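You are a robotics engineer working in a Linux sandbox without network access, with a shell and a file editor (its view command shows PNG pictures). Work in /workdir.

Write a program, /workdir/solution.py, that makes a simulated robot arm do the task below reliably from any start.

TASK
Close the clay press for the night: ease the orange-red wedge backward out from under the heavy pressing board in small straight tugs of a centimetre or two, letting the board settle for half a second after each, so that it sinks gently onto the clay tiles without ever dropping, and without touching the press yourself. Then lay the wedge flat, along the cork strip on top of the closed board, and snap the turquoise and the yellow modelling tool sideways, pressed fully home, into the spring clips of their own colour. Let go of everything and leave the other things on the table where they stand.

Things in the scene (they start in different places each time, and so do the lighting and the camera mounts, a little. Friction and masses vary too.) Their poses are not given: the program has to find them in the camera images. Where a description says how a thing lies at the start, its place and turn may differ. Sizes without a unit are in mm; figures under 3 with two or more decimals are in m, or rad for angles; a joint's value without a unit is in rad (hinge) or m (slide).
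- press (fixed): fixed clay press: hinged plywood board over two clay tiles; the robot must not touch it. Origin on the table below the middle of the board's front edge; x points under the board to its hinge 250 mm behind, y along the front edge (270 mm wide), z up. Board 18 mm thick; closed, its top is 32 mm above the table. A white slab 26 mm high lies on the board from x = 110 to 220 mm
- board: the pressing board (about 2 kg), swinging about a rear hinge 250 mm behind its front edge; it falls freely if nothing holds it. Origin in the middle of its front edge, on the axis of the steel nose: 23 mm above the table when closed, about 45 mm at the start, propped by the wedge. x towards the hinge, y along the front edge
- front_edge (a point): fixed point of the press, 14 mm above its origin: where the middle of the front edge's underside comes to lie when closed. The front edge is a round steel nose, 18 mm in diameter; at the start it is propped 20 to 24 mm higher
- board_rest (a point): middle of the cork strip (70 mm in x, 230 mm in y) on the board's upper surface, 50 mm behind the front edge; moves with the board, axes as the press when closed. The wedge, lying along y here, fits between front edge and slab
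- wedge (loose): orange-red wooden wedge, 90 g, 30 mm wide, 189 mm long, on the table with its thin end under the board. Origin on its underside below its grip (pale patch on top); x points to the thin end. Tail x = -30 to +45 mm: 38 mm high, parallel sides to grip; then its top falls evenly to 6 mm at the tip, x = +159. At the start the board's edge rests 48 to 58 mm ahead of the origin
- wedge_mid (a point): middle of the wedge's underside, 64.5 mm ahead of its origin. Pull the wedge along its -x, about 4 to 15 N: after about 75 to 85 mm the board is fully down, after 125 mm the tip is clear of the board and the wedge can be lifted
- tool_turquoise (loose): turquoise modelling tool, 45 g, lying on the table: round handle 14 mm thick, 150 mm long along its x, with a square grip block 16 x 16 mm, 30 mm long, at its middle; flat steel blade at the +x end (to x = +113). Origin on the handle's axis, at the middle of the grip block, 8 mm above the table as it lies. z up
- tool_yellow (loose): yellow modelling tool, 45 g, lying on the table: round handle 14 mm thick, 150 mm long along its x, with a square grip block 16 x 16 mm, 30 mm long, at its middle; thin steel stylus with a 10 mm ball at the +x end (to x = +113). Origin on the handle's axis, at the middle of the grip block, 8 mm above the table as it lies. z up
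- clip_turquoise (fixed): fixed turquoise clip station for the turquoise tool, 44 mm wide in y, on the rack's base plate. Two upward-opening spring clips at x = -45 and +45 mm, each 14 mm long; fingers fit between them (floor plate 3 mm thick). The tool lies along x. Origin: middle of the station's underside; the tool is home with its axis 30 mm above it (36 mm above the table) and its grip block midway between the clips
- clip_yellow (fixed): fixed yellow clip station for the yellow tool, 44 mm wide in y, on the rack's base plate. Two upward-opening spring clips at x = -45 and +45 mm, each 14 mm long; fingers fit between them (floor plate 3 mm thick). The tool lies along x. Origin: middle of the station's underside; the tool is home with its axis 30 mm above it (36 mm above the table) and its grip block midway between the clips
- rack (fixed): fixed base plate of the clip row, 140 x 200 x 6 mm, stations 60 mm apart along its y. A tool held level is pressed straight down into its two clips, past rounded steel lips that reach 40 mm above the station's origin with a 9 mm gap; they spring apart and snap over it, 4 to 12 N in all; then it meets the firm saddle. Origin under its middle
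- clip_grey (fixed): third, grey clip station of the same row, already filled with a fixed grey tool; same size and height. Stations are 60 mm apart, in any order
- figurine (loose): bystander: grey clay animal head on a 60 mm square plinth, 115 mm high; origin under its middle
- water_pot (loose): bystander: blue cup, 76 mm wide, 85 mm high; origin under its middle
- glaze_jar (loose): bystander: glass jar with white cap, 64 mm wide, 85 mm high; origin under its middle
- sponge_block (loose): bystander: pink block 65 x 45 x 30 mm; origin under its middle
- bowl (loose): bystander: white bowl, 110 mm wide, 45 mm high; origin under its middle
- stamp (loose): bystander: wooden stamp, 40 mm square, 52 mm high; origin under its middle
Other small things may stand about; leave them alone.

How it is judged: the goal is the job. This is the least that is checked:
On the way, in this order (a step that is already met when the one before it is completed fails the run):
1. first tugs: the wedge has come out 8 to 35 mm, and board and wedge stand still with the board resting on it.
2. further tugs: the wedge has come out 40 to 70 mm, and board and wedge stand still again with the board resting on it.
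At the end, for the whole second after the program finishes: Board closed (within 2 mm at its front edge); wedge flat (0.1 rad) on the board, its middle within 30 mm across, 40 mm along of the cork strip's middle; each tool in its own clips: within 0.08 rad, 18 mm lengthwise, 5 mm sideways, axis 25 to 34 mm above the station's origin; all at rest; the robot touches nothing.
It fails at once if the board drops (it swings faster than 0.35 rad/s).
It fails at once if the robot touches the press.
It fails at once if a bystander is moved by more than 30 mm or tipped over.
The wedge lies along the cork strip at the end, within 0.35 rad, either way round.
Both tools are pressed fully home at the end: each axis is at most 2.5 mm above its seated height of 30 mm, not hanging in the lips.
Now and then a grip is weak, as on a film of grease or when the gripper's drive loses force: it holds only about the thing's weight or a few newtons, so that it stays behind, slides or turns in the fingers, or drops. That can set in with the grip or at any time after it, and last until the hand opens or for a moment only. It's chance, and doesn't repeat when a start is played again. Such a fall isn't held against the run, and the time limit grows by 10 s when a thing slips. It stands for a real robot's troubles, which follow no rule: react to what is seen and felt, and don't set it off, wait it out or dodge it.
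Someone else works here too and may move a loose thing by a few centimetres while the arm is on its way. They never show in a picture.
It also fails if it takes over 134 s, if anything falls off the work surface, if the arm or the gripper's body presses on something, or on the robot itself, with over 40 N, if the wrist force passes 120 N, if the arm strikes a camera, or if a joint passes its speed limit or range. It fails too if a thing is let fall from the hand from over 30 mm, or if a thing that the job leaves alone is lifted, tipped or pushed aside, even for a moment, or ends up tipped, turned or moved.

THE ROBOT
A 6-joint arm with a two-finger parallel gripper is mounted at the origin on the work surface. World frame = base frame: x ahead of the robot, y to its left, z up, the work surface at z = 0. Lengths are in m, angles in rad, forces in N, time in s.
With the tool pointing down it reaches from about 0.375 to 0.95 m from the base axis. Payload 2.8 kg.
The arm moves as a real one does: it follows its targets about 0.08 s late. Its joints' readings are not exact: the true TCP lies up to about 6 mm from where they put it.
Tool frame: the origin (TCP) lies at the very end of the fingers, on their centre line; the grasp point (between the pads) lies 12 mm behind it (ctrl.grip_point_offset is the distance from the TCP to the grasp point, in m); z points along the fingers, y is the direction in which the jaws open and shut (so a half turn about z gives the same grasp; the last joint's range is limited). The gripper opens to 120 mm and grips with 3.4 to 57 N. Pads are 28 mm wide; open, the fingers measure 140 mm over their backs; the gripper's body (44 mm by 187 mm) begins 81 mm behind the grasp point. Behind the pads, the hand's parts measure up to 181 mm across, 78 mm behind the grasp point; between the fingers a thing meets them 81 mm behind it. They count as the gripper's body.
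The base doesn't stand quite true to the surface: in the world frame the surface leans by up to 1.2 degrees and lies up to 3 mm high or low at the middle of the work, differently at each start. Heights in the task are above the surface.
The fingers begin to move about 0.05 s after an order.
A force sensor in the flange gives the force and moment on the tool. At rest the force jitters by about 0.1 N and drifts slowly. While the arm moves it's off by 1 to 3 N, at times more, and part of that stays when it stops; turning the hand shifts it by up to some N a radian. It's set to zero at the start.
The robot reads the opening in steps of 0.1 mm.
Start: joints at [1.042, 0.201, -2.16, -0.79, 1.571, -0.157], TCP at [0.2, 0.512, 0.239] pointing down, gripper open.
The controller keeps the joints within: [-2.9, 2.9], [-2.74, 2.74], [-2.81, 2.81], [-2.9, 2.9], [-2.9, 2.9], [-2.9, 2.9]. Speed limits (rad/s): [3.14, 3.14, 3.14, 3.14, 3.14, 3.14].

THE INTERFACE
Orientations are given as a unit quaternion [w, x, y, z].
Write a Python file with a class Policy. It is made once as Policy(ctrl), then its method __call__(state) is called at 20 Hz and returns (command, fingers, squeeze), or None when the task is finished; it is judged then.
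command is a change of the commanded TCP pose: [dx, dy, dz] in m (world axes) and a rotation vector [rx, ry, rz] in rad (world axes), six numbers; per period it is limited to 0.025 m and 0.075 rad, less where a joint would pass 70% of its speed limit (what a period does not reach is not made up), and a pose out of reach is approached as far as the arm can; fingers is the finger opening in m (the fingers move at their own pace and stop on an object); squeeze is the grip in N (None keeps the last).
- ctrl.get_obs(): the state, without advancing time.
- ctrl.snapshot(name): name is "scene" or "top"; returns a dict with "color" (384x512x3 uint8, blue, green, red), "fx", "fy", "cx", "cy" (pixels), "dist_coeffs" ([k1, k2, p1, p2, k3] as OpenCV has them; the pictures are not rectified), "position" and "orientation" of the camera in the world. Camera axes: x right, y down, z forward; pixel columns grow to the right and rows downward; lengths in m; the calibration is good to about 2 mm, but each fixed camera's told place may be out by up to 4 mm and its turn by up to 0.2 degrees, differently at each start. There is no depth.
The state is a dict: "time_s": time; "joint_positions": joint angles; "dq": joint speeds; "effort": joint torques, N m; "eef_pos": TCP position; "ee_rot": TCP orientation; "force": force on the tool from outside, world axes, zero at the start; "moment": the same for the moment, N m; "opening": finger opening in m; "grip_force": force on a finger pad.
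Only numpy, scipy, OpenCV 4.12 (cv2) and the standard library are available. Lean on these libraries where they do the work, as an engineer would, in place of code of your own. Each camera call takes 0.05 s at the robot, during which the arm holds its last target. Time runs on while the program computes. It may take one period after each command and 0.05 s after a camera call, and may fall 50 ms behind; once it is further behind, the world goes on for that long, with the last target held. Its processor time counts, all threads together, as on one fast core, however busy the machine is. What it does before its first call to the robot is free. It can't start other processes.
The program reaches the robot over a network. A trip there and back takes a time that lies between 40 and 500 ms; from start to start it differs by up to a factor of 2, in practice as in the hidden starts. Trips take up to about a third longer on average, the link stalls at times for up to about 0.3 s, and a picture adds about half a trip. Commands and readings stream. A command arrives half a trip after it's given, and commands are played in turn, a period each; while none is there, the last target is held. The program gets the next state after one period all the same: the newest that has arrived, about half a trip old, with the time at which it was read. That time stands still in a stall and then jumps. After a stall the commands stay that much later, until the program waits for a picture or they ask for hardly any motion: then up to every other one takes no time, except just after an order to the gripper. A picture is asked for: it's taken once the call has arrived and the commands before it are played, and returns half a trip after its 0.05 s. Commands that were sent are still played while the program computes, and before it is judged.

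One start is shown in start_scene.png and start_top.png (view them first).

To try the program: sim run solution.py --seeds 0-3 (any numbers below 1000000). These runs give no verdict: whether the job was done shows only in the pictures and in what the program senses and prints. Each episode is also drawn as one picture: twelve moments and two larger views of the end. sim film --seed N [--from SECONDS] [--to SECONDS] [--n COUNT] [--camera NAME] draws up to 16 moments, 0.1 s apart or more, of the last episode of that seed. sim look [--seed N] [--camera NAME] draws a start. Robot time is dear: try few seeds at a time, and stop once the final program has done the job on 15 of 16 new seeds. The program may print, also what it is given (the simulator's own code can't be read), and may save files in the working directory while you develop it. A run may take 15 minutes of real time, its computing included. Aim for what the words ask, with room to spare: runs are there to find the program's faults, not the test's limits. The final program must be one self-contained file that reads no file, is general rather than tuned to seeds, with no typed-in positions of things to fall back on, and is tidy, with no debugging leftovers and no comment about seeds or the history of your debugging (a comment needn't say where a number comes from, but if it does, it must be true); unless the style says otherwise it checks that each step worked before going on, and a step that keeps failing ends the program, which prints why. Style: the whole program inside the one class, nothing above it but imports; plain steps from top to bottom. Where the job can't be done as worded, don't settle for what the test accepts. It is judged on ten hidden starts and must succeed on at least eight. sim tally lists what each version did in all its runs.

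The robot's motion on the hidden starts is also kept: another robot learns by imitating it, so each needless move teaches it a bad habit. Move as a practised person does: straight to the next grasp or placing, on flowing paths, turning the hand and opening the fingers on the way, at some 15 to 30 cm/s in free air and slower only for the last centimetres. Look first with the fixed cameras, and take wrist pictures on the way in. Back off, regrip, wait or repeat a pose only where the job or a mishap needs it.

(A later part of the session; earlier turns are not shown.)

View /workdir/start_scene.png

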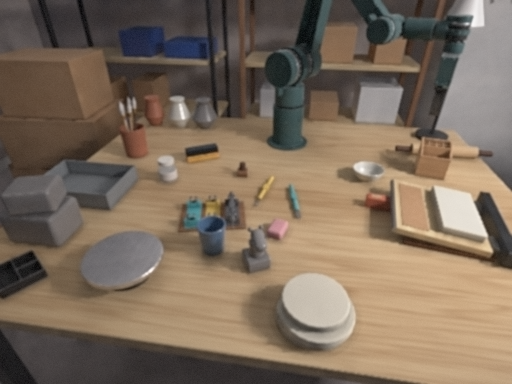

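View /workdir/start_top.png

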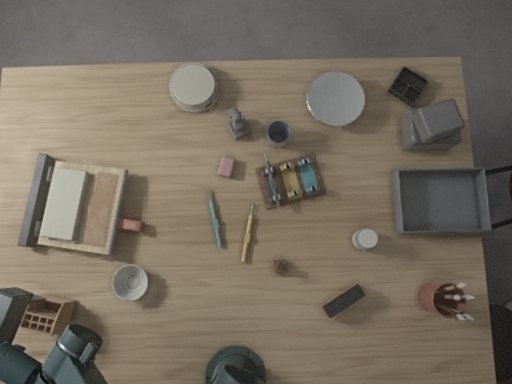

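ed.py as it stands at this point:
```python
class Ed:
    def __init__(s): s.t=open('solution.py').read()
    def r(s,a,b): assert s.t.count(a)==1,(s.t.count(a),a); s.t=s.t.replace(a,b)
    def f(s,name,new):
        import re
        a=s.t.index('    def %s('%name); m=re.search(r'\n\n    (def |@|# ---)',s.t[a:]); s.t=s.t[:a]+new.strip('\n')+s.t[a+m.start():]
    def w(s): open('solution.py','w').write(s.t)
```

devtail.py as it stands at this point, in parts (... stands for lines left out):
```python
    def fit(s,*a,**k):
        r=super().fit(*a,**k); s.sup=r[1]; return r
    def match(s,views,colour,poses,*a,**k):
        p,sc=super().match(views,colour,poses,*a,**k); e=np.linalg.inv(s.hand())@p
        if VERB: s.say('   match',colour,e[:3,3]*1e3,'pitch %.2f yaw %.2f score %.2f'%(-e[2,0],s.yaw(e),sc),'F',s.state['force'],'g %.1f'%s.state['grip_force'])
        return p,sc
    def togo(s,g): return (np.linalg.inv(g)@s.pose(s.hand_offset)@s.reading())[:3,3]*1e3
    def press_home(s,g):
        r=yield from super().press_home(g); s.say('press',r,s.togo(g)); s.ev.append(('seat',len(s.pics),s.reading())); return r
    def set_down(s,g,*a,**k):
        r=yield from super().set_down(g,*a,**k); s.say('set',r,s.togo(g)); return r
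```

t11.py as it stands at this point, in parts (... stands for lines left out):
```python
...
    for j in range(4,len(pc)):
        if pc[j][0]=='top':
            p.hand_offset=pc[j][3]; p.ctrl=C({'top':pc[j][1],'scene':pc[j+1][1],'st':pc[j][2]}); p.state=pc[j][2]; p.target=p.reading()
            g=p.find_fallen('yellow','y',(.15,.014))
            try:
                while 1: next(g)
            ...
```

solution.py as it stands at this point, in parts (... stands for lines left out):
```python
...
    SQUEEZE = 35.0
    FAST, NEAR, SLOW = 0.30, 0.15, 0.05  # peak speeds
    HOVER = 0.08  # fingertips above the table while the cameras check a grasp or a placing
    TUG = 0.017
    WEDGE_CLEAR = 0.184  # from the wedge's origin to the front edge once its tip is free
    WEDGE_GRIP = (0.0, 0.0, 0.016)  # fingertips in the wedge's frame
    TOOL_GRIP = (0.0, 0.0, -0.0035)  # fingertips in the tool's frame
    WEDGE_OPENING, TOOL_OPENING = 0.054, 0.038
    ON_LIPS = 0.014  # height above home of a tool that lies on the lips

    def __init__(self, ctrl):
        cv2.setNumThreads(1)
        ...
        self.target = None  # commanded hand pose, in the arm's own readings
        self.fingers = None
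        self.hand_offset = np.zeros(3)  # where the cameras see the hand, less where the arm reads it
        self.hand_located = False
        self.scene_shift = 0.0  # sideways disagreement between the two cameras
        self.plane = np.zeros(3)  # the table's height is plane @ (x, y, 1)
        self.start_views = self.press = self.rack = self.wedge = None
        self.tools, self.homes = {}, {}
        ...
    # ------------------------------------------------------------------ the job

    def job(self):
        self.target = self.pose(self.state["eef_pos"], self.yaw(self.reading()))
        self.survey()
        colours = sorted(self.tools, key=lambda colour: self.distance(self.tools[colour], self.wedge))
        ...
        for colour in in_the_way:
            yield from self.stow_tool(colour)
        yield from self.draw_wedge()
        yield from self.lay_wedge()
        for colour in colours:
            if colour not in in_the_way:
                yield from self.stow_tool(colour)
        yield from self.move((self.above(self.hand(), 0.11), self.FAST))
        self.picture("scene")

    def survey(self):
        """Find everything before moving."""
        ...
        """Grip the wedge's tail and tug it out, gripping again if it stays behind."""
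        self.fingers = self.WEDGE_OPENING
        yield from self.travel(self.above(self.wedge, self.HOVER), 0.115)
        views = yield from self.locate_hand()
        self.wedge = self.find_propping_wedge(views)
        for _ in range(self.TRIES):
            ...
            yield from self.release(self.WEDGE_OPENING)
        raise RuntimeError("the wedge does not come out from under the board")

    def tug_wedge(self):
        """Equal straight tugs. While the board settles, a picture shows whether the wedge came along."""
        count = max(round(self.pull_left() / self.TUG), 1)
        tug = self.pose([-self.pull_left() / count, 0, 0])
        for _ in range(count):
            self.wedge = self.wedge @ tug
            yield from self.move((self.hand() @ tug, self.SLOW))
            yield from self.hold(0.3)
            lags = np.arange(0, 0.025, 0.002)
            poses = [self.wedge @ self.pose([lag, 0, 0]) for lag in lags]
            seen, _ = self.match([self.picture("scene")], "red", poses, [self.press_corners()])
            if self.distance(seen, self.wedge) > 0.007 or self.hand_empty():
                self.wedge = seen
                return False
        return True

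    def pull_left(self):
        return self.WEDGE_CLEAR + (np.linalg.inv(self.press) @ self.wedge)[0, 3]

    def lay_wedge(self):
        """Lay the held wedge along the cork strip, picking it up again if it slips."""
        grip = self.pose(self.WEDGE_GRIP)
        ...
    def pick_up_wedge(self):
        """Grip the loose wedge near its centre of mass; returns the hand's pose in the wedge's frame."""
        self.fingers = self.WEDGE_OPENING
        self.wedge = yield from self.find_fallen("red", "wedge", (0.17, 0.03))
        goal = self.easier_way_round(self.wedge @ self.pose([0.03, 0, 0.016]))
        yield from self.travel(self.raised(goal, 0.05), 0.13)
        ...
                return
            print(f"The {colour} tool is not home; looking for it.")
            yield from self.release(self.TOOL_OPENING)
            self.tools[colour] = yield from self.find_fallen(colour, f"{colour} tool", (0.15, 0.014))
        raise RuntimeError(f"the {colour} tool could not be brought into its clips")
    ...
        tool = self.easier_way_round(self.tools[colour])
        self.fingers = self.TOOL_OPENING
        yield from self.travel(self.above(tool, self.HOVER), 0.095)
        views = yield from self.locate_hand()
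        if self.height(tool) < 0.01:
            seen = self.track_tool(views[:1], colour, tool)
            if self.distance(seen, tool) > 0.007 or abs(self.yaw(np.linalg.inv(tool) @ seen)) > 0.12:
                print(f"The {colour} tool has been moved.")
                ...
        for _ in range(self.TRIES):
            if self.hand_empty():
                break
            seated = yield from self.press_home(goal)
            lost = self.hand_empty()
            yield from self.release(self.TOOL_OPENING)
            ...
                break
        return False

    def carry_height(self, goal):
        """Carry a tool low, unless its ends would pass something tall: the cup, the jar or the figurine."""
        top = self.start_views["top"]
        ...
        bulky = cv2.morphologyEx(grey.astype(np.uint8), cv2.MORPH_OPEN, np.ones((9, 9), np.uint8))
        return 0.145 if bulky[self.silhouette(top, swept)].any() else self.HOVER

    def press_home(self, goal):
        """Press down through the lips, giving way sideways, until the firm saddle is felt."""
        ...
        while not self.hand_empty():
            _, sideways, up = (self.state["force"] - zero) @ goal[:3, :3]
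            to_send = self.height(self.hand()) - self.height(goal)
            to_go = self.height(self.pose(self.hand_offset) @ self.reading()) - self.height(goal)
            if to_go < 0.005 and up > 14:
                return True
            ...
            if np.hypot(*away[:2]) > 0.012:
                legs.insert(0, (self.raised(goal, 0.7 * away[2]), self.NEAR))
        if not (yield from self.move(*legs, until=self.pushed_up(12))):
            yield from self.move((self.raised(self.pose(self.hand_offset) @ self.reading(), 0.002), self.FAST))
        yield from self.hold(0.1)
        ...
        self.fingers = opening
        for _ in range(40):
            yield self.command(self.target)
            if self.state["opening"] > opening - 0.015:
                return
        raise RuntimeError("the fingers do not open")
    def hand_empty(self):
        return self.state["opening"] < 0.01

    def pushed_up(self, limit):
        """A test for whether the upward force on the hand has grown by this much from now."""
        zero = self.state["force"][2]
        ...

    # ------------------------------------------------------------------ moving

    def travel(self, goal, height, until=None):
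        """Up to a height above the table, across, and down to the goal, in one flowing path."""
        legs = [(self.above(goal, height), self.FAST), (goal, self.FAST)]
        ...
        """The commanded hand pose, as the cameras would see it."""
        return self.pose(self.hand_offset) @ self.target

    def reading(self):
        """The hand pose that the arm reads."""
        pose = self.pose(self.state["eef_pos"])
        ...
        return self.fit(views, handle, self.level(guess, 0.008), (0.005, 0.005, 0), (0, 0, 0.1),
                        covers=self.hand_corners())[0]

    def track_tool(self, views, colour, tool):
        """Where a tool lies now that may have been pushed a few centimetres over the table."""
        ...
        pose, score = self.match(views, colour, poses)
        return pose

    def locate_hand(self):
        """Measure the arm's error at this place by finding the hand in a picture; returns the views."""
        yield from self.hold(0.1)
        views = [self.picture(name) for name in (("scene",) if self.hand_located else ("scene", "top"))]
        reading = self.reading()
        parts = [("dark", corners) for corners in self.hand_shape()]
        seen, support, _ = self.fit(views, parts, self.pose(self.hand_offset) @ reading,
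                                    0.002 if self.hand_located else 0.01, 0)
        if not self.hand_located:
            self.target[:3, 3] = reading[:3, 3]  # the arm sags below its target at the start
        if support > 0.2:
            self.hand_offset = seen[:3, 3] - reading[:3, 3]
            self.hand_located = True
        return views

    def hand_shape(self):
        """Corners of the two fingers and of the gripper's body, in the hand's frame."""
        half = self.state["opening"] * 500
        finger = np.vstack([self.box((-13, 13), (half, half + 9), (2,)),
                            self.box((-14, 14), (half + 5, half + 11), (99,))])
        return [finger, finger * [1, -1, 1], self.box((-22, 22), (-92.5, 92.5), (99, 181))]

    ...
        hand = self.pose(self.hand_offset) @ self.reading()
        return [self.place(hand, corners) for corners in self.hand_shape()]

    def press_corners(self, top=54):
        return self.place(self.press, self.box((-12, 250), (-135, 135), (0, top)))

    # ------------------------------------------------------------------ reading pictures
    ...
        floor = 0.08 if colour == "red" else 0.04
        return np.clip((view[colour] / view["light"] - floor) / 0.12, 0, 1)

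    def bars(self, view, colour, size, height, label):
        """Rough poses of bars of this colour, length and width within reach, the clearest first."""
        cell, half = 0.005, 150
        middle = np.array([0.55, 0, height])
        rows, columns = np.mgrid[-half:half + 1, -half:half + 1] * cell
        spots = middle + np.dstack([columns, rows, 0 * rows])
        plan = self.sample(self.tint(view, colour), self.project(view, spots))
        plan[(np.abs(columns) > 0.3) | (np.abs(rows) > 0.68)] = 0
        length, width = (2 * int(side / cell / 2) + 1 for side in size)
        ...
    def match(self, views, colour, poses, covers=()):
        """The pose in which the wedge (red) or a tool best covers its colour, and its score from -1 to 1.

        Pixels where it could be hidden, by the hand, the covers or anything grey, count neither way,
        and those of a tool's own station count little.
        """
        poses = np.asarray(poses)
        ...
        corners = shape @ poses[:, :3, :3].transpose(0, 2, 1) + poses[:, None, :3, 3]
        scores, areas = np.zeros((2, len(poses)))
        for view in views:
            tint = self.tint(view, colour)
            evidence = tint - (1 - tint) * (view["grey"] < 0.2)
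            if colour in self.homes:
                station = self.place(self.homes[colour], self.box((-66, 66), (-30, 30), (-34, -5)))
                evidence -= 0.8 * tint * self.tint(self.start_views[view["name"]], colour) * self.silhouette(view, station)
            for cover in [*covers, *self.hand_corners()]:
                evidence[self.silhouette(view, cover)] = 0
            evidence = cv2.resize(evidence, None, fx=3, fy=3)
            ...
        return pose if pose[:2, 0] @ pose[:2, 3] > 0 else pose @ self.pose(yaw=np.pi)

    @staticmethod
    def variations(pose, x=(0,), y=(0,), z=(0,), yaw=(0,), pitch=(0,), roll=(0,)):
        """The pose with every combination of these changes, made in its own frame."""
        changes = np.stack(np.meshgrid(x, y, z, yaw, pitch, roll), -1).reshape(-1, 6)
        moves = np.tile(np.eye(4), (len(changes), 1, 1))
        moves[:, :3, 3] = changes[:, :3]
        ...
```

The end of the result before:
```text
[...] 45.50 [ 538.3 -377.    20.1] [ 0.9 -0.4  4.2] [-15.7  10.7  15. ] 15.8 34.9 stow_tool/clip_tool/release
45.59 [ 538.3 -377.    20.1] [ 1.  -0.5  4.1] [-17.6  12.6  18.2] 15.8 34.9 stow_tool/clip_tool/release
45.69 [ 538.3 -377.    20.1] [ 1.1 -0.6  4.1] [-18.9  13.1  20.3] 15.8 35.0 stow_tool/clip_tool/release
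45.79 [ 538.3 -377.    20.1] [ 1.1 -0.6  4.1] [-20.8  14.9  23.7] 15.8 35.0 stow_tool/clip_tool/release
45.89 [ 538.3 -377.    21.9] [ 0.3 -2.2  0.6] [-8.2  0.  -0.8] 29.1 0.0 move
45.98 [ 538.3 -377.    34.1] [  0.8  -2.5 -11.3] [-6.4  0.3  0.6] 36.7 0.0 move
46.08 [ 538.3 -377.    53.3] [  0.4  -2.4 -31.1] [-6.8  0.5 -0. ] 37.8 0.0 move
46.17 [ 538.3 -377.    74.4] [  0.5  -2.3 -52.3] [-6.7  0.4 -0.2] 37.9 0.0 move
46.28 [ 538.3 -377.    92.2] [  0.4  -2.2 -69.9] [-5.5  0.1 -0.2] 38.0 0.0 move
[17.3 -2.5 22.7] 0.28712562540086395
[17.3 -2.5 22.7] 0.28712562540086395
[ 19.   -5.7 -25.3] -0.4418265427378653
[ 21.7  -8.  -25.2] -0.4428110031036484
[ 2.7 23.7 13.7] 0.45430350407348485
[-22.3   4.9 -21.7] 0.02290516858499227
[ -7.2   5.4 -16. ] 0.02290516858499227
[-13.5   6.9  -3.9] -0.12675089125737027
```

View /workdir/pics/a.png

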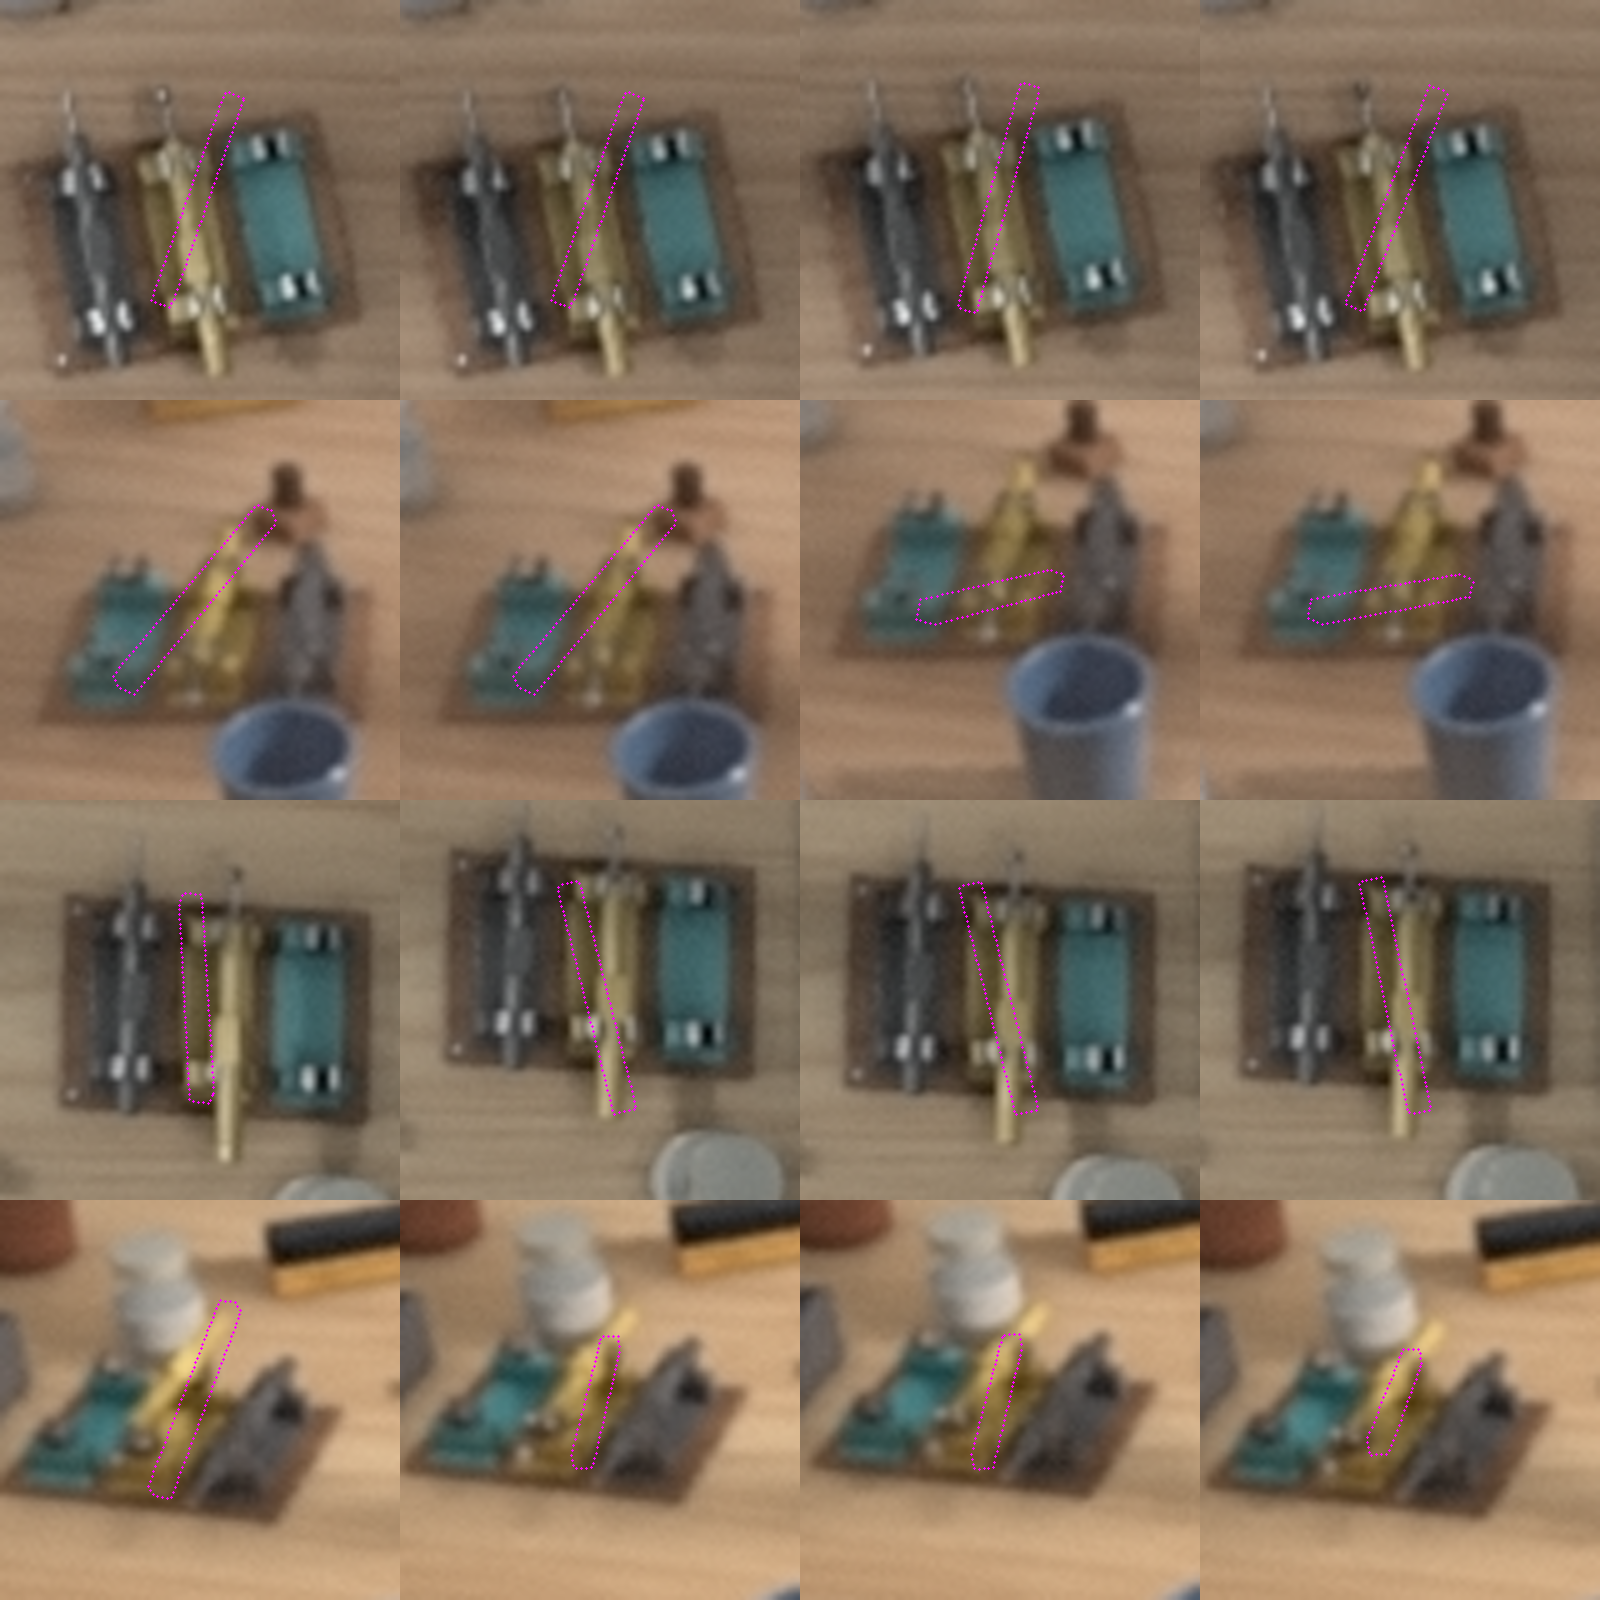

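```bash
cd /workdir; python3 - <<'E'
from ed import *; e=Ed()
e.r('''    TOOL_GRIP = (0.0, 0.0, -0.0035)''','''    TOOL_GRIP = (0.0, 0.0, -0.003)''')
e.r('''    ON_LIPS = 0.014  # height above home of a tool that lies on the lips\n''','')
e.r('''    TRIES = 4\n''','''    ARM_START = (0.2, 0.512, 0.239)  # the controller's first target; the first readings sag below it\n    TRIES = 4\n''')
e.r('self.pose(self.state["eef_pos"], self.yaw(self.reading()))','self.pose(self.ARM_START, self.yaw(self.reading()))')
e.r('''        self.hand_located = False\n''','''        self.hand_located = False\n        self.offset_at_rack = None\n''')
e.r('''        yield from self.lay_wedge()
''','''        if not (yield from self.lay_wedge(self.pose(self.WEDGE_GRIP))):
            yield from self.recover_wedge()
''')
e.r('''        yield from self.move((self.above(self.hand(), 0.11), self.FAST))
        self.picture("scene")
''','''        yield from self.withdraw()
        if not self.on_cork(self.track(self.picture("scene"), "red", self.wedge, 0.02)):
            yield from self.recover_wedge()
            yield from self.withdraw()
''')
e.f('tug_wedge','''
    def tug_wedge(self):
        """Equal straight tugs. While the board settles, a picture shows whether the wedge came along."""
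        count = max(int(np.ceil(self.pull_left() / self.TUG)), 1)
        tug = self.pull_left() / count
        lag = 0.0
        for _ in range(count):
            ease = np.clip((self.state["force"][2] - 2) / self.STIFFNESS, 0, 0.001)  # do not lean on the table
            yield from self.move((self.hand() @ self.pose([-tug, 0, ease]), self.SLOW))
            yield from self.hold(0.35)
            poses = self.variations(self.wedge, x=np.linspace(-tug - lag, 0, 10))
            seen, _ = self.match([self.picture("scene")], "red", poses, [self.press_corners()])
            lag += tug - self.distance(seen, self.wedge)
            self.wedge = seen
            if lag > 0.008 or self.grip_weak():
                return False
        return True
''')
e.r('    TUG = 0.017\n','    STIFFNESS = 13000.0  # of the arm against the table\n    TUG = 0.018\n')
a=e.t.index('    def lay_wedge('); b=e.t.index('    def carry_height(')
e.t=e.t[:a]+'''    def lay_wedge(self, grip):
        """Lay the wedge along the cork strip; `grip` is the hand's pose in its frame. False if it slipped."""
        rests = self.variations(self.press, x=0.05, z=0.032, yaw=(-np.pi / 2, np.pi / 2))
        goal = max(rests @ self.pose([-self.WEDGE_MID, 0, 0]) @ grip, key=lambda hand: hand[:2, 0] @ hand[:2, 3])
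        start = self.hand()
        lifted = self.above(start, max(self.height(start), self.height(goal)) + 0.022)
        yield from self.move((lifted, self.NEAR))

        # A drooping tip would run under the board and lift it.
        poses = self.variations(lifted, pitch=np.arange(0, 0.5, 0.04)) @ np.linalg.inv(grip)
        seen, _ = self.match([self.picture("scene")], "red", poses)
        if self.hand_empty():
            return False
        if self.grip_weak() or self.height(self.tip(seen)) < min(0.034, self.height(self.tip(poses[0])) - 0.015):
            yield from self.set_down(start)
            return False

        yield from self.move((self.above(goal, self.height(lifted)), self.FAST),
                             (self.raised(goal, 0.004), self.NEAR), until=self.hand_empty)
        self.wedge = goal @ np.linalg.inv(grip)
        return not self.hand_empty() and (yield from self.set_down(goal))

    def set_down(self, goal):
        """Lower the wedge until it bears, and let go. Tells whether it was still in the hand."""
        yield from self.move((self.raised(goal, 0.004), self.NEAR))
        yield from self.move((self.raised(goal, -0.0015), 0.01), until=self.pushed_up(4))
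        held = not self.hand_empty()
        yield from self.release(self.WEDGE_OPENING)
        return held

    def recover_wedge(self):
        """Find the wedge after a mishap and, unless it already lies well, lay it again."""
        for _ in range(self.TRIES):
            print("The wedge has slipped; looking for it.")
            seen = self.track(self.picture("scene"), "red", self.wedge, 0.01)
            self.wedge = seen if seen is not None else (yield from self.find_fallen("red"))
            if self.on_cork(self.wedge):
                return
            goal, self.fingers = self.choose_wedge_grip()
            if self.distance(self.hand(), goal) > 0.09:
                yield from self.travel(self.raised(goal, 0.05), 0.13)
            yield from self.release(self.fingers)
            if not (yield from self.grasp(goal, 0.030)):
                yield from self.release(self.choose_wedge_grip()[1])
                continue
            depth, _, height = (np.linalg.inv(self.press) @ self.tip(self.wedge))[:3, 3]
            if depth > -0.015 and height < 0.014:
                yield from self.move((self.pose(-(depth + 0.02) * self.press[:3, 0]) @ self.hand(), self.SLOW))
            if (yield from self.lay_wedge(np.linalg.inv(self.wedge) @ goal)):
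                return
        raise RuntimeError("the wedge could not be laid on the cork strip")

    def choose_wedge_grip(self):
        """A hand pose and opening that keep the fingers off the press, as near the centre of mass as may be."""
        for z, x, opening in product((0.016, 0.030), (0.03, 0.01, -0.015), (self.WEDGE_OPENING, 0.042)):
            goal = self.easier_way_round(self.wedge @ self.pose([x, 0, z]))
            span = opening * 500 + 15
            tips = self.box((-19, 0, 19), (-span, 0, span), (-3,))
            along, across, up = self.place(np.linalg.inv(self.press) @ goal, tips).T
            top = np.select([(along < -0.009) | (abs(across) > 0.135), along < 0.11], [0, 0.032], 0.058)
            if np.all(up > top):
                return goal, opening
        raise RuntimeError("the wedge lies too close to the press to be gripped")

    def on_cork(self, wedge):
        if wedge is None:
            return False
        middle = np.linalg.inv(self.press) @ wedge @ self.pose([self.WEDGE_MID, 0, 0])
        placed = np.all(abs(middle[:3, 3] - [0.05, 0, 0.032]) < [0.02, 0.028, 0.012])
        return placed and abs(middle[0, 0]) < 0.2 and abs(middle[2, 0]) < 0.08

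    def tip(self, wedge):
        return wedge @ self.pose([0.159, 0, 0])

    # ------------------------------------------------------------------ the tools

    def stow_tool(self, colour):
        for attempt in range(self.TRIES):
            if (yield from self.pick_up_tool(colour)) and (yield from self.clip_tool(colour)):
                return
            print(f"The {colour} tool is not home; looking for it.")
            yield from self.release(self.TOOL_OPENING)
            seen = self.track(self.picture("scene"), colour, self.tools[colour], 0.07) if attempt == 0 else None
            self.tools[colour] = seen if seen is not None else (yield from self.find_fallen(colour))
        raise RuntimeError(f"the {colour} tool could not be brought into its clips")

    def pick_up_tool(self, colour):
        """Go to the tool, check that it still lies there, and grip its block."""
        tool = self.easier_way_round(self.tools[colour])
        on_table = self.height(tool) < 0.01
        self.fingers = self.TOOL_OPENING if on_table else 0.03
        yield from self.travel(self.raised(tool, self.HOVER - 0.008), self.height(tool) + 0.087)
        views = yield from self.locate_hand()
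        if on_table:
            seen = self.track(views[0], colour, tool, 0.07)
            if seen is None:
                return False
            if self.distance(seen, tool) > 0.006 or abs(self.yaw(np.linalg.inv(tool) @ seen)) > 0.1:
                tool = seen
        self.tools[colour] = tool
        return (yield from self.grasp(tool @ self.pose(self.TOOL_GRIP), 0.016))

    def clip_tool(self, colour):
        """Carry the held tool to its clips and press it home."""
        goal = self.easier_way_round(self.homes[colour]) @ self.pose(self.TOOL_GRIP)
        over_lips = self.raised(goal, 0.022)
        if self.offset_at_rack is None:
            yield from self.travel(self.above(goal, self.HOVER), self.carry_height(goal), until=self.hand_empty)
            if self.hand_empty():
                return False
            yield from self.locate_hand()
            self.offset_at_rack = self.hand_offset
            yield from self.move((over_lips, self.NEAR), until=self.hand_empty)
        else:
            self.hand_offset = self.offset_at_rack
            yield from self.travel(over_lips, self.carry_height(goal), until=self.hand_empty)
        if self.hand_empty():
            return False

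        stop = yield from self.press_down(goal, 0.018)
        yield from self.release(self.TOOL_OPENING)
        if stop is not None:
            return stop < 0.007
        for _ in range(self.TRIES):
            print(f"The {colour} tool slid in the fingers; gripping it again.")
            # At this height the pads reach the block whether it lies on the lips or on the saddle.
            if not (yield from self.grasp(self.raised(goal, 0.003), 0.016)):
                break
            stop = yield from self.press_down(self.raised(goal, -0.011), 0.007)
            yield from self.release(self.TOOL_OPENING)
            if stop is not None:
                return True
        return False

'''+e.t[b:]
e.r('    WEDGE_GRIP =','    WEDGE_MID = 0.0645\n    WEDGE_GRIP =')
e.f('press_home','''
    def press_down(self, goal, speed):
        """Press down, giving way sideways, until something firmer than the lips is felt.

        Returns how far above the goal that was, or None if the hand went well past it.
        """
        zero = self.state["force"].copy()
        while (to_send := self.height(self.hand()) - self.height(goal)) > -0.007 and not self.hand_empty():
            _, sideways, up = (self.state["force"] - zero) @ goal[:3, :3]
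            if up > 18:
                yield from self.move((self.raised(self.hand_now(), -0.001), self.FAST))
                return self.height(self.hand_now()) - self.height(goal)
            down = np.interp(to_send, (0.0, 0.004), (0.004, speed))
            give = 0.0008 * (sideways - np.clip(sideways, -1.5, 1.5)) if to_send > 0 else 0.0
            yield self.command(self.target @ self.pose(np.array([0, give, -down]) * self.PERIOD))
        return None
''')
e.r('''    def pushed_up(''','''    def grip_weak(self):
        return self.hand_empty() or self.state["grip_force"] < 0.6 * self.SQUEEZE

    def pushed_up(''')
e.r('''    def travel(''','''    def withdraw(self):
        yield from self.move((self.above(self.hand(), 0.1), self.FAST))

    def travel(''')
e.t=e.t.replace('self.pose(self.hand_offset) @ self.reading()','self.hand_now()')
e.r('''    def reading(self):''','''    def hand_now(self):
        """The measured hand pose, as the cameras would see it."""
        return self.pose(self.hand_offset) @ self.reading()

    def reading(self):''')
e.r('''        hand = self.hand_now()
        return [self.place(hand, corners)''','''        return [self.place(self.hand_now(), corners)''')
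e.r('def press_corners(self, top=54)','def press_corners(self)'); e.r('(0, top)))','(0, 54)))')
e.r('if self.state["opening"] > opening - 0.015:','if self.state["opening"] > opening - 0.01:')
e.f('track_tool','''
    def track(self, view, colour, pose, reach):
        """Where a thing lies now that may have slid this far on its support; None if it is not there."""
        for shifts, turns in ((np.arange(-reach, reach + 0.001, 0.01), np.linspace(-9, 9, 9) * reach),
                              (np.linspace(-0.009, 0.009, 7), np.linspace(-0.12, 0.12, 7))):
            pose, score = self.match([view], colour, self.variations(pose, x=shifts, y=shifts, yaw=turns))
        return pose if score > (0.6 if colour == "red" else 0.4) else None
''')
e.f('find_fallen','''
    def find_fallen(self, colour):
        """Swing the arm out of the top camera's view and find a thing that may lie tilted on another."""
        bearing = np.arctan2(self.target[1, 3], self.target[0, 3])
        bearing += -0.7 if colour == "red" else 0.7
        aside = self.pose([0.55 * np.cos(bearing), 0.55 * np.sin(bearing), 0], self.yaw(self.target))
        yield from self.travel(self.level(aside, 0.14), 0.14)
        views = [self.picture("top"), self.picture("scene")]
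        if colour == "red":
            bar = next(self.bars(views[0], colour, (0.18, 0.03), 0.008, "wedge"))
            origin = self.pose([-self.WEDGE_MID, 0, -0.016])
        else:
            bar = next(self.bars(views[0], colour, (0.15, 0.014), 0.008, f"{colour} tool"))
            origin = self.pose()
        ray = views[0]["position"] - bar[:3, 3]
        poses = [self.variations(self.pose(ray * lift / ray[2]) @ bar, x=(-0.012, 0, 0.012), yaw=(0, np.pi),
                                 pitch=np.linspace(-0.45, 0.45, 7)) for lift in np.arange(-0.01, 0.07, 0.008)]
        pose, _ = self.match(views, colour, np.vstack(poses) @ origin)
        for step in (0.006, 0.006, 0.004, 0.004, 0.002, 0.002, 0.001):
            shifts = np.array([0, -step, step])
            poses = self.variations(pose @ np.linalg.inv(origin), shifts, shifts, shifts, 14 * shifts, 14 * shifts)
            pose, _ = self.match(views, colour, poses @ origin)
        for support in (0, 0.032) if colour == "red" else (0.008,):
            if abs(self.height(pose) - support) < 0.006 and abs(pose[2, 0]) < 0.1:
                return self.level(pose, support)
        return pose
''')
e.f('locate_hand','''
    def locate_hand(self):
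        """Measure the arm's error at this place by finding the hand in a picture; returns the views.

        The first time takes both cameras and a wider search; after that the scene camera is enough.
        """
        yield from self.hold(0.1)
        views = [self.picture("scene")]
        guesses, slide = [self.hand_now()], 0.002
        if not self.hand_located:
            views.append(self.picture("top"))
            guesses, slide = self.variations(self.reading(), *[(-0.005, 0.005)] * 3), 0.01
        parts = [("dark", corners) for corners in self.hand_shape()]
        seen, support, _ = max((self.fit(views, parts, guess, slide, 0) for guess in guesses),
                               key=lambda result: result[1])
        if support > 0.2:
            self.hand_offset = seen[:3, 3] - self.state["eef_pos"]
            self.hand_located = True
        return views
''')
e.r('''    def bars(self''','''    def presence(self, view, colour):
        """The tint, less a tool's own station once that is known: on it, the tool shows as a new bright streak."""
        tint = self.tint(view, colour)
        if colour not in self.homes:
            return tint
        before = self.start_views[view["name"]]
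        station = self.place(self.homes[colour], self.box((-66, 66), (-30, 30), (-34, -5)))
        gain = np.log((view["dark"] - 0.05) / (before["dark"] - 0.05))
        streak = np.clip((cv2.GaussianBlur(gain, None, 0.7) - cv2.GaussianBlur(gain, None, 5)) / 0.08, 0, 1)
        return tint * (1 - self.silhouette(view, station) * np.minimum(2 * self.tint(before, colour), 1) * (1 - streak))

    def bars(self''')
e.r('plan = self.sample(self.tint(view, colour)','plan = self.sample(self.presence(view, colour)')
a=e.t.index('            tint = self.tint(view, colour)\n            evidence'); b=e.t.index('            for cover in [*covers')
e.t=e.t[:a]+'            evidence = self.presence(view, colour) - (1 - self.tint(view, colour)) * (view["grey"] < 0.2)\n'+e.t[b:]
e.r('''count neither way,
        and those of a tool's own station count little.''','count neither way.')
e.r('''x=(0,), y=(0,), z=(0,), yaw=(0,), pitch=(0,), roll=(0,)''','x=0, y=0, z=0, yaw=0, pitch=0')
e.r('yaw, pitch, roll), -1).reshape(-1, 6)','yaw, pitch), -1).reshape(-1, 5)'); e.r('"ZYX"','"ZY"')
e.w()
s=open('devtail.py').read()
s=s.replace("def press_home(s,g):","def press_down(s,g,v):").replace("super().press_home(g); s.say('press',r,","super().press_down(g,v); s.say('press',r is not None,")
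s=s.replace("    def togo(","""    def track(s,v,c,p,r):
        q=super().track(v,c,p,r); s.say('track',c,None if q is None else (np.linalg.inv(p)@q)[:2,3]*1e3,'%.2f'%s.sc); return q
    def find_fallen(s,c):
        q=yield from super().find_fallen(c); e=np.linalg.inv(s.press if c=='red' else s.homes[c])@q; s.say('fallen',c,e[:3,3]*1e3,'yaw %.2f pitch %.2f sc %.2f'%(s.yaw(e),-e[2,0],s.sc)); s.ev.append(('fallen',len(s.pics),q,c)); return q
    def togo(""").replace("e=np.linalg.inv(s.hand())@p","e=np.linalg.inv(s.hand())@p; s.sc=sc")
s=s.replace("if v>8})","if v>30}, 'weak at',[round(a['time_s'],1) for a,b in zip([l[0] for l in s.log],[l[0] for l in s.log[2:]]) if all(0.3<x['grip_force']<28 and .012<x['opening']<.032 for x in(a,b))][:1])")
open('devtail.py','w').write(s)
E
sed -i "s/p.find_fallen('yellow','y',(.15,.014))/p.find_fallen('yellow')/" t11.py; python3 t11.py; (cat solution.py; echo VERB=0; cat devtail.py) > dev.py; sim run dev.py --seeds 3-6
```

View /workdir/pics/a.png

```text
[-15.8   3.5  -2. ] 0.049891641608157074
[-32.6  -1.  -15.1] 0.03599537114953122
[-32.6  -1.  -15.1] 0.03599537114953122
[-29.6   0.1 -12.1] 0.049837336248428774
[-25.2  -6.1   4.6] -0.05793938243222325
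[-27.3  -5.9 -22.2] 0.3541962628288956
[-27.   -5.9 -21.9] 0.3683253278953403
[-28.9  -6.7 -24.5] 0.36868461996711555
seed 3: ran (46.75 s, 0.47 s of it while the program computed)
  peaks (forces smoothed over 0.04 s; joint_speed as a share of its limit): {'wrist_N': 36.71, 'joint_speed': 0.54}; upsets: ['tool_turquoise was moved 25 mm at 7.7 s']
  printed:
    0.8 plane [ 22.1   6.1 -14.5] wedge [-52.2  -4.3  -0. ] 0.005
    4.9 offset [ 5.2 -3.9  2.8] sup 0.44 err [-0.2  0.4 -0.5]
    4.9 track yellow [ 3. -3.] 0.84
    10.0 offset [ 4.6 -5.4  4.8] sup 0.37 err [-0.3  1.2 -0.7]
    12.7 press True [ 0.2  0.5 -0.4]
    17.5 offset [ 4.7 -4.6  4.6] sup 0.42 err [-0.8  0.1 -2. ]
    34.2 set True [-0.1  0.6 -2. ]
    37.8 offset [ 3.6 -4.4  3.8] sup 0.62 err [-1.   1.1 -1.9]
    37.8 track turquoise [ 0. 23.] 0.84
    43.7 press True [-0.4  0.2  0. ]
    45.3 track red [3.9 2.7] 0.72
    data/r_304793.pkl {} weak at []
seed 4: ran (45.72 s, 0.62 s of it while the program computed)
  peaks (forces smoothed over 0.04 s; joint_speed as a share of its limit): {'wrist_N': 47.28, 'joint_speed': 0.54}
  printed:
    1.1 plane [-16.6   0.3  13. ] wedge [-51.7  24.7  -0. ] 0.002
    4.9 offset [ 1.4 -0.6  5.3] sup 0.35 err [-0.1  0.4 -0.2]
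    23.2 set True [-0.2  0.5 -1.9]
    26.4 offset [ 0.7 -2.2  5.6] sup 0.56 err [-0.4  0.9 -0.8]
    26.4 track yellow [0. 3.] 0.80
    30.3 offset [ 0.4 -3.2  6.1] sup 0.45 err [-0.2  1.1 -0.5]
    32.9 press True [-0.   0.6  0.2]
    35.7 offset [-0.4 -1.6  5.1] sup 0.51 err [-1.   1.  -0.8]
    35.7 track turquoise [-3.  0.] 0.90
    42.4 press True [-0.5 -0.1 -4. ]
    44.2 track red [ 0. -0.] 0.70
    data/r_325418.pkl {'stow_tool/clip_tool/release': 39} weak at [37.5]
seed 5: ran (46.91 s, 0.53 s of it while the program computed)
  peaks (forces smoothed over 0.04 s; joint_speed as a share of its limit): {'wrist_N': 32.65, 'joint_speed': 0.54}
  printed:
    0.9 plane [-4.3 19.8  2.7] wedge [-50.1  -6.1  -0.1] -0.004
    5.3 offset [2.5 0.5 4.4] sup 0.47 err [-0.   0.4 -0.8]
    5.3 track yellow [3. 0.] 0.83
    10.4 offset [ 2.1 -1.2  5.9] sup 0.39 err [-0.3  1.5 -1. ]
    13.2 press True [ 0.7 -0.5  0.7]
    18.1 offset [3.1 2.2 4.7] sup 0.49 err [-1.4 -0.1 -2.8]
    35.0 set True [-0.2  0.5 -2.2]
    38.2 offset [2.4 0.9 4.6] sup 0.57 err [-0.9  0.6 -1.8]
    38.2 track turquoise [-3.  3.] 0.91
    44.0 press True [ 0.4 -0.4  0.6]
    45.5 track red [3. 0.] 0.77
    data/r_318179.pkl {} weak at []
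seed 6: ran (61.93 s, 0.61 s of it while the program computed)
  peaks (forces smoothed over 0.04 s; joint_speed as a share of its limit): {'wrist_N': 30.06, 'joint_speed': 0.56}
  printed:
    0.8 plane [-15.7   3.7   8.7] wedge [-50.9  15.6   0. ] -0.000
    4.6 offset [ 2.5 -0.9  3.7] sup 0.39 err [ 0.   0.4 -0.4]
    The wedge is not held; gripping it again.
    24.4 set True [ 0.2  1.1 -1.6]
    26.7 offset [ 1.4 -1.7  3.7] sup 0.57 err [-1.   1.6 -1.3]
    26.7 track yellow [-16.  -3.] 0.54
    30.8 offset [ 1.4 -3.8  3.1] sup 0.50 err [-0.4  1.5 -1.2]
    34.4 press True [ 2.3  0.1 -1.9]
    36.7 offset [ 1.  -4.6  3. ] sup 0.55 err [0.8 0.2 0.6]
    36.7 track turquoise [-0. -3.] 0.78
    43.3 press True [ 1.7 -0.5 -2.2]
    45.0 track red None -0.03
    The wedge has slipped; looking for it.
    45.4 track red None -0.03
    49.1 fallen red [ 47.6 -60.6  41.2] yaw 1.50 pitch 0.23 sc 0.58
    59.8 set True [-0.9 -0.2  2.1]
    data/r_364966.pkl {} weak at [6.3]
seed 3 drawn, picture: /workdir/pics/film_26_3.png
seed 4 drawn, picture: /workdir/pics/film_26_4.png
seed 5 drawn, picture: /workdir/pics/film_26_5.png
seed 6 drawn, picture: /workdir/pics/film_26_6.png
4 run
```

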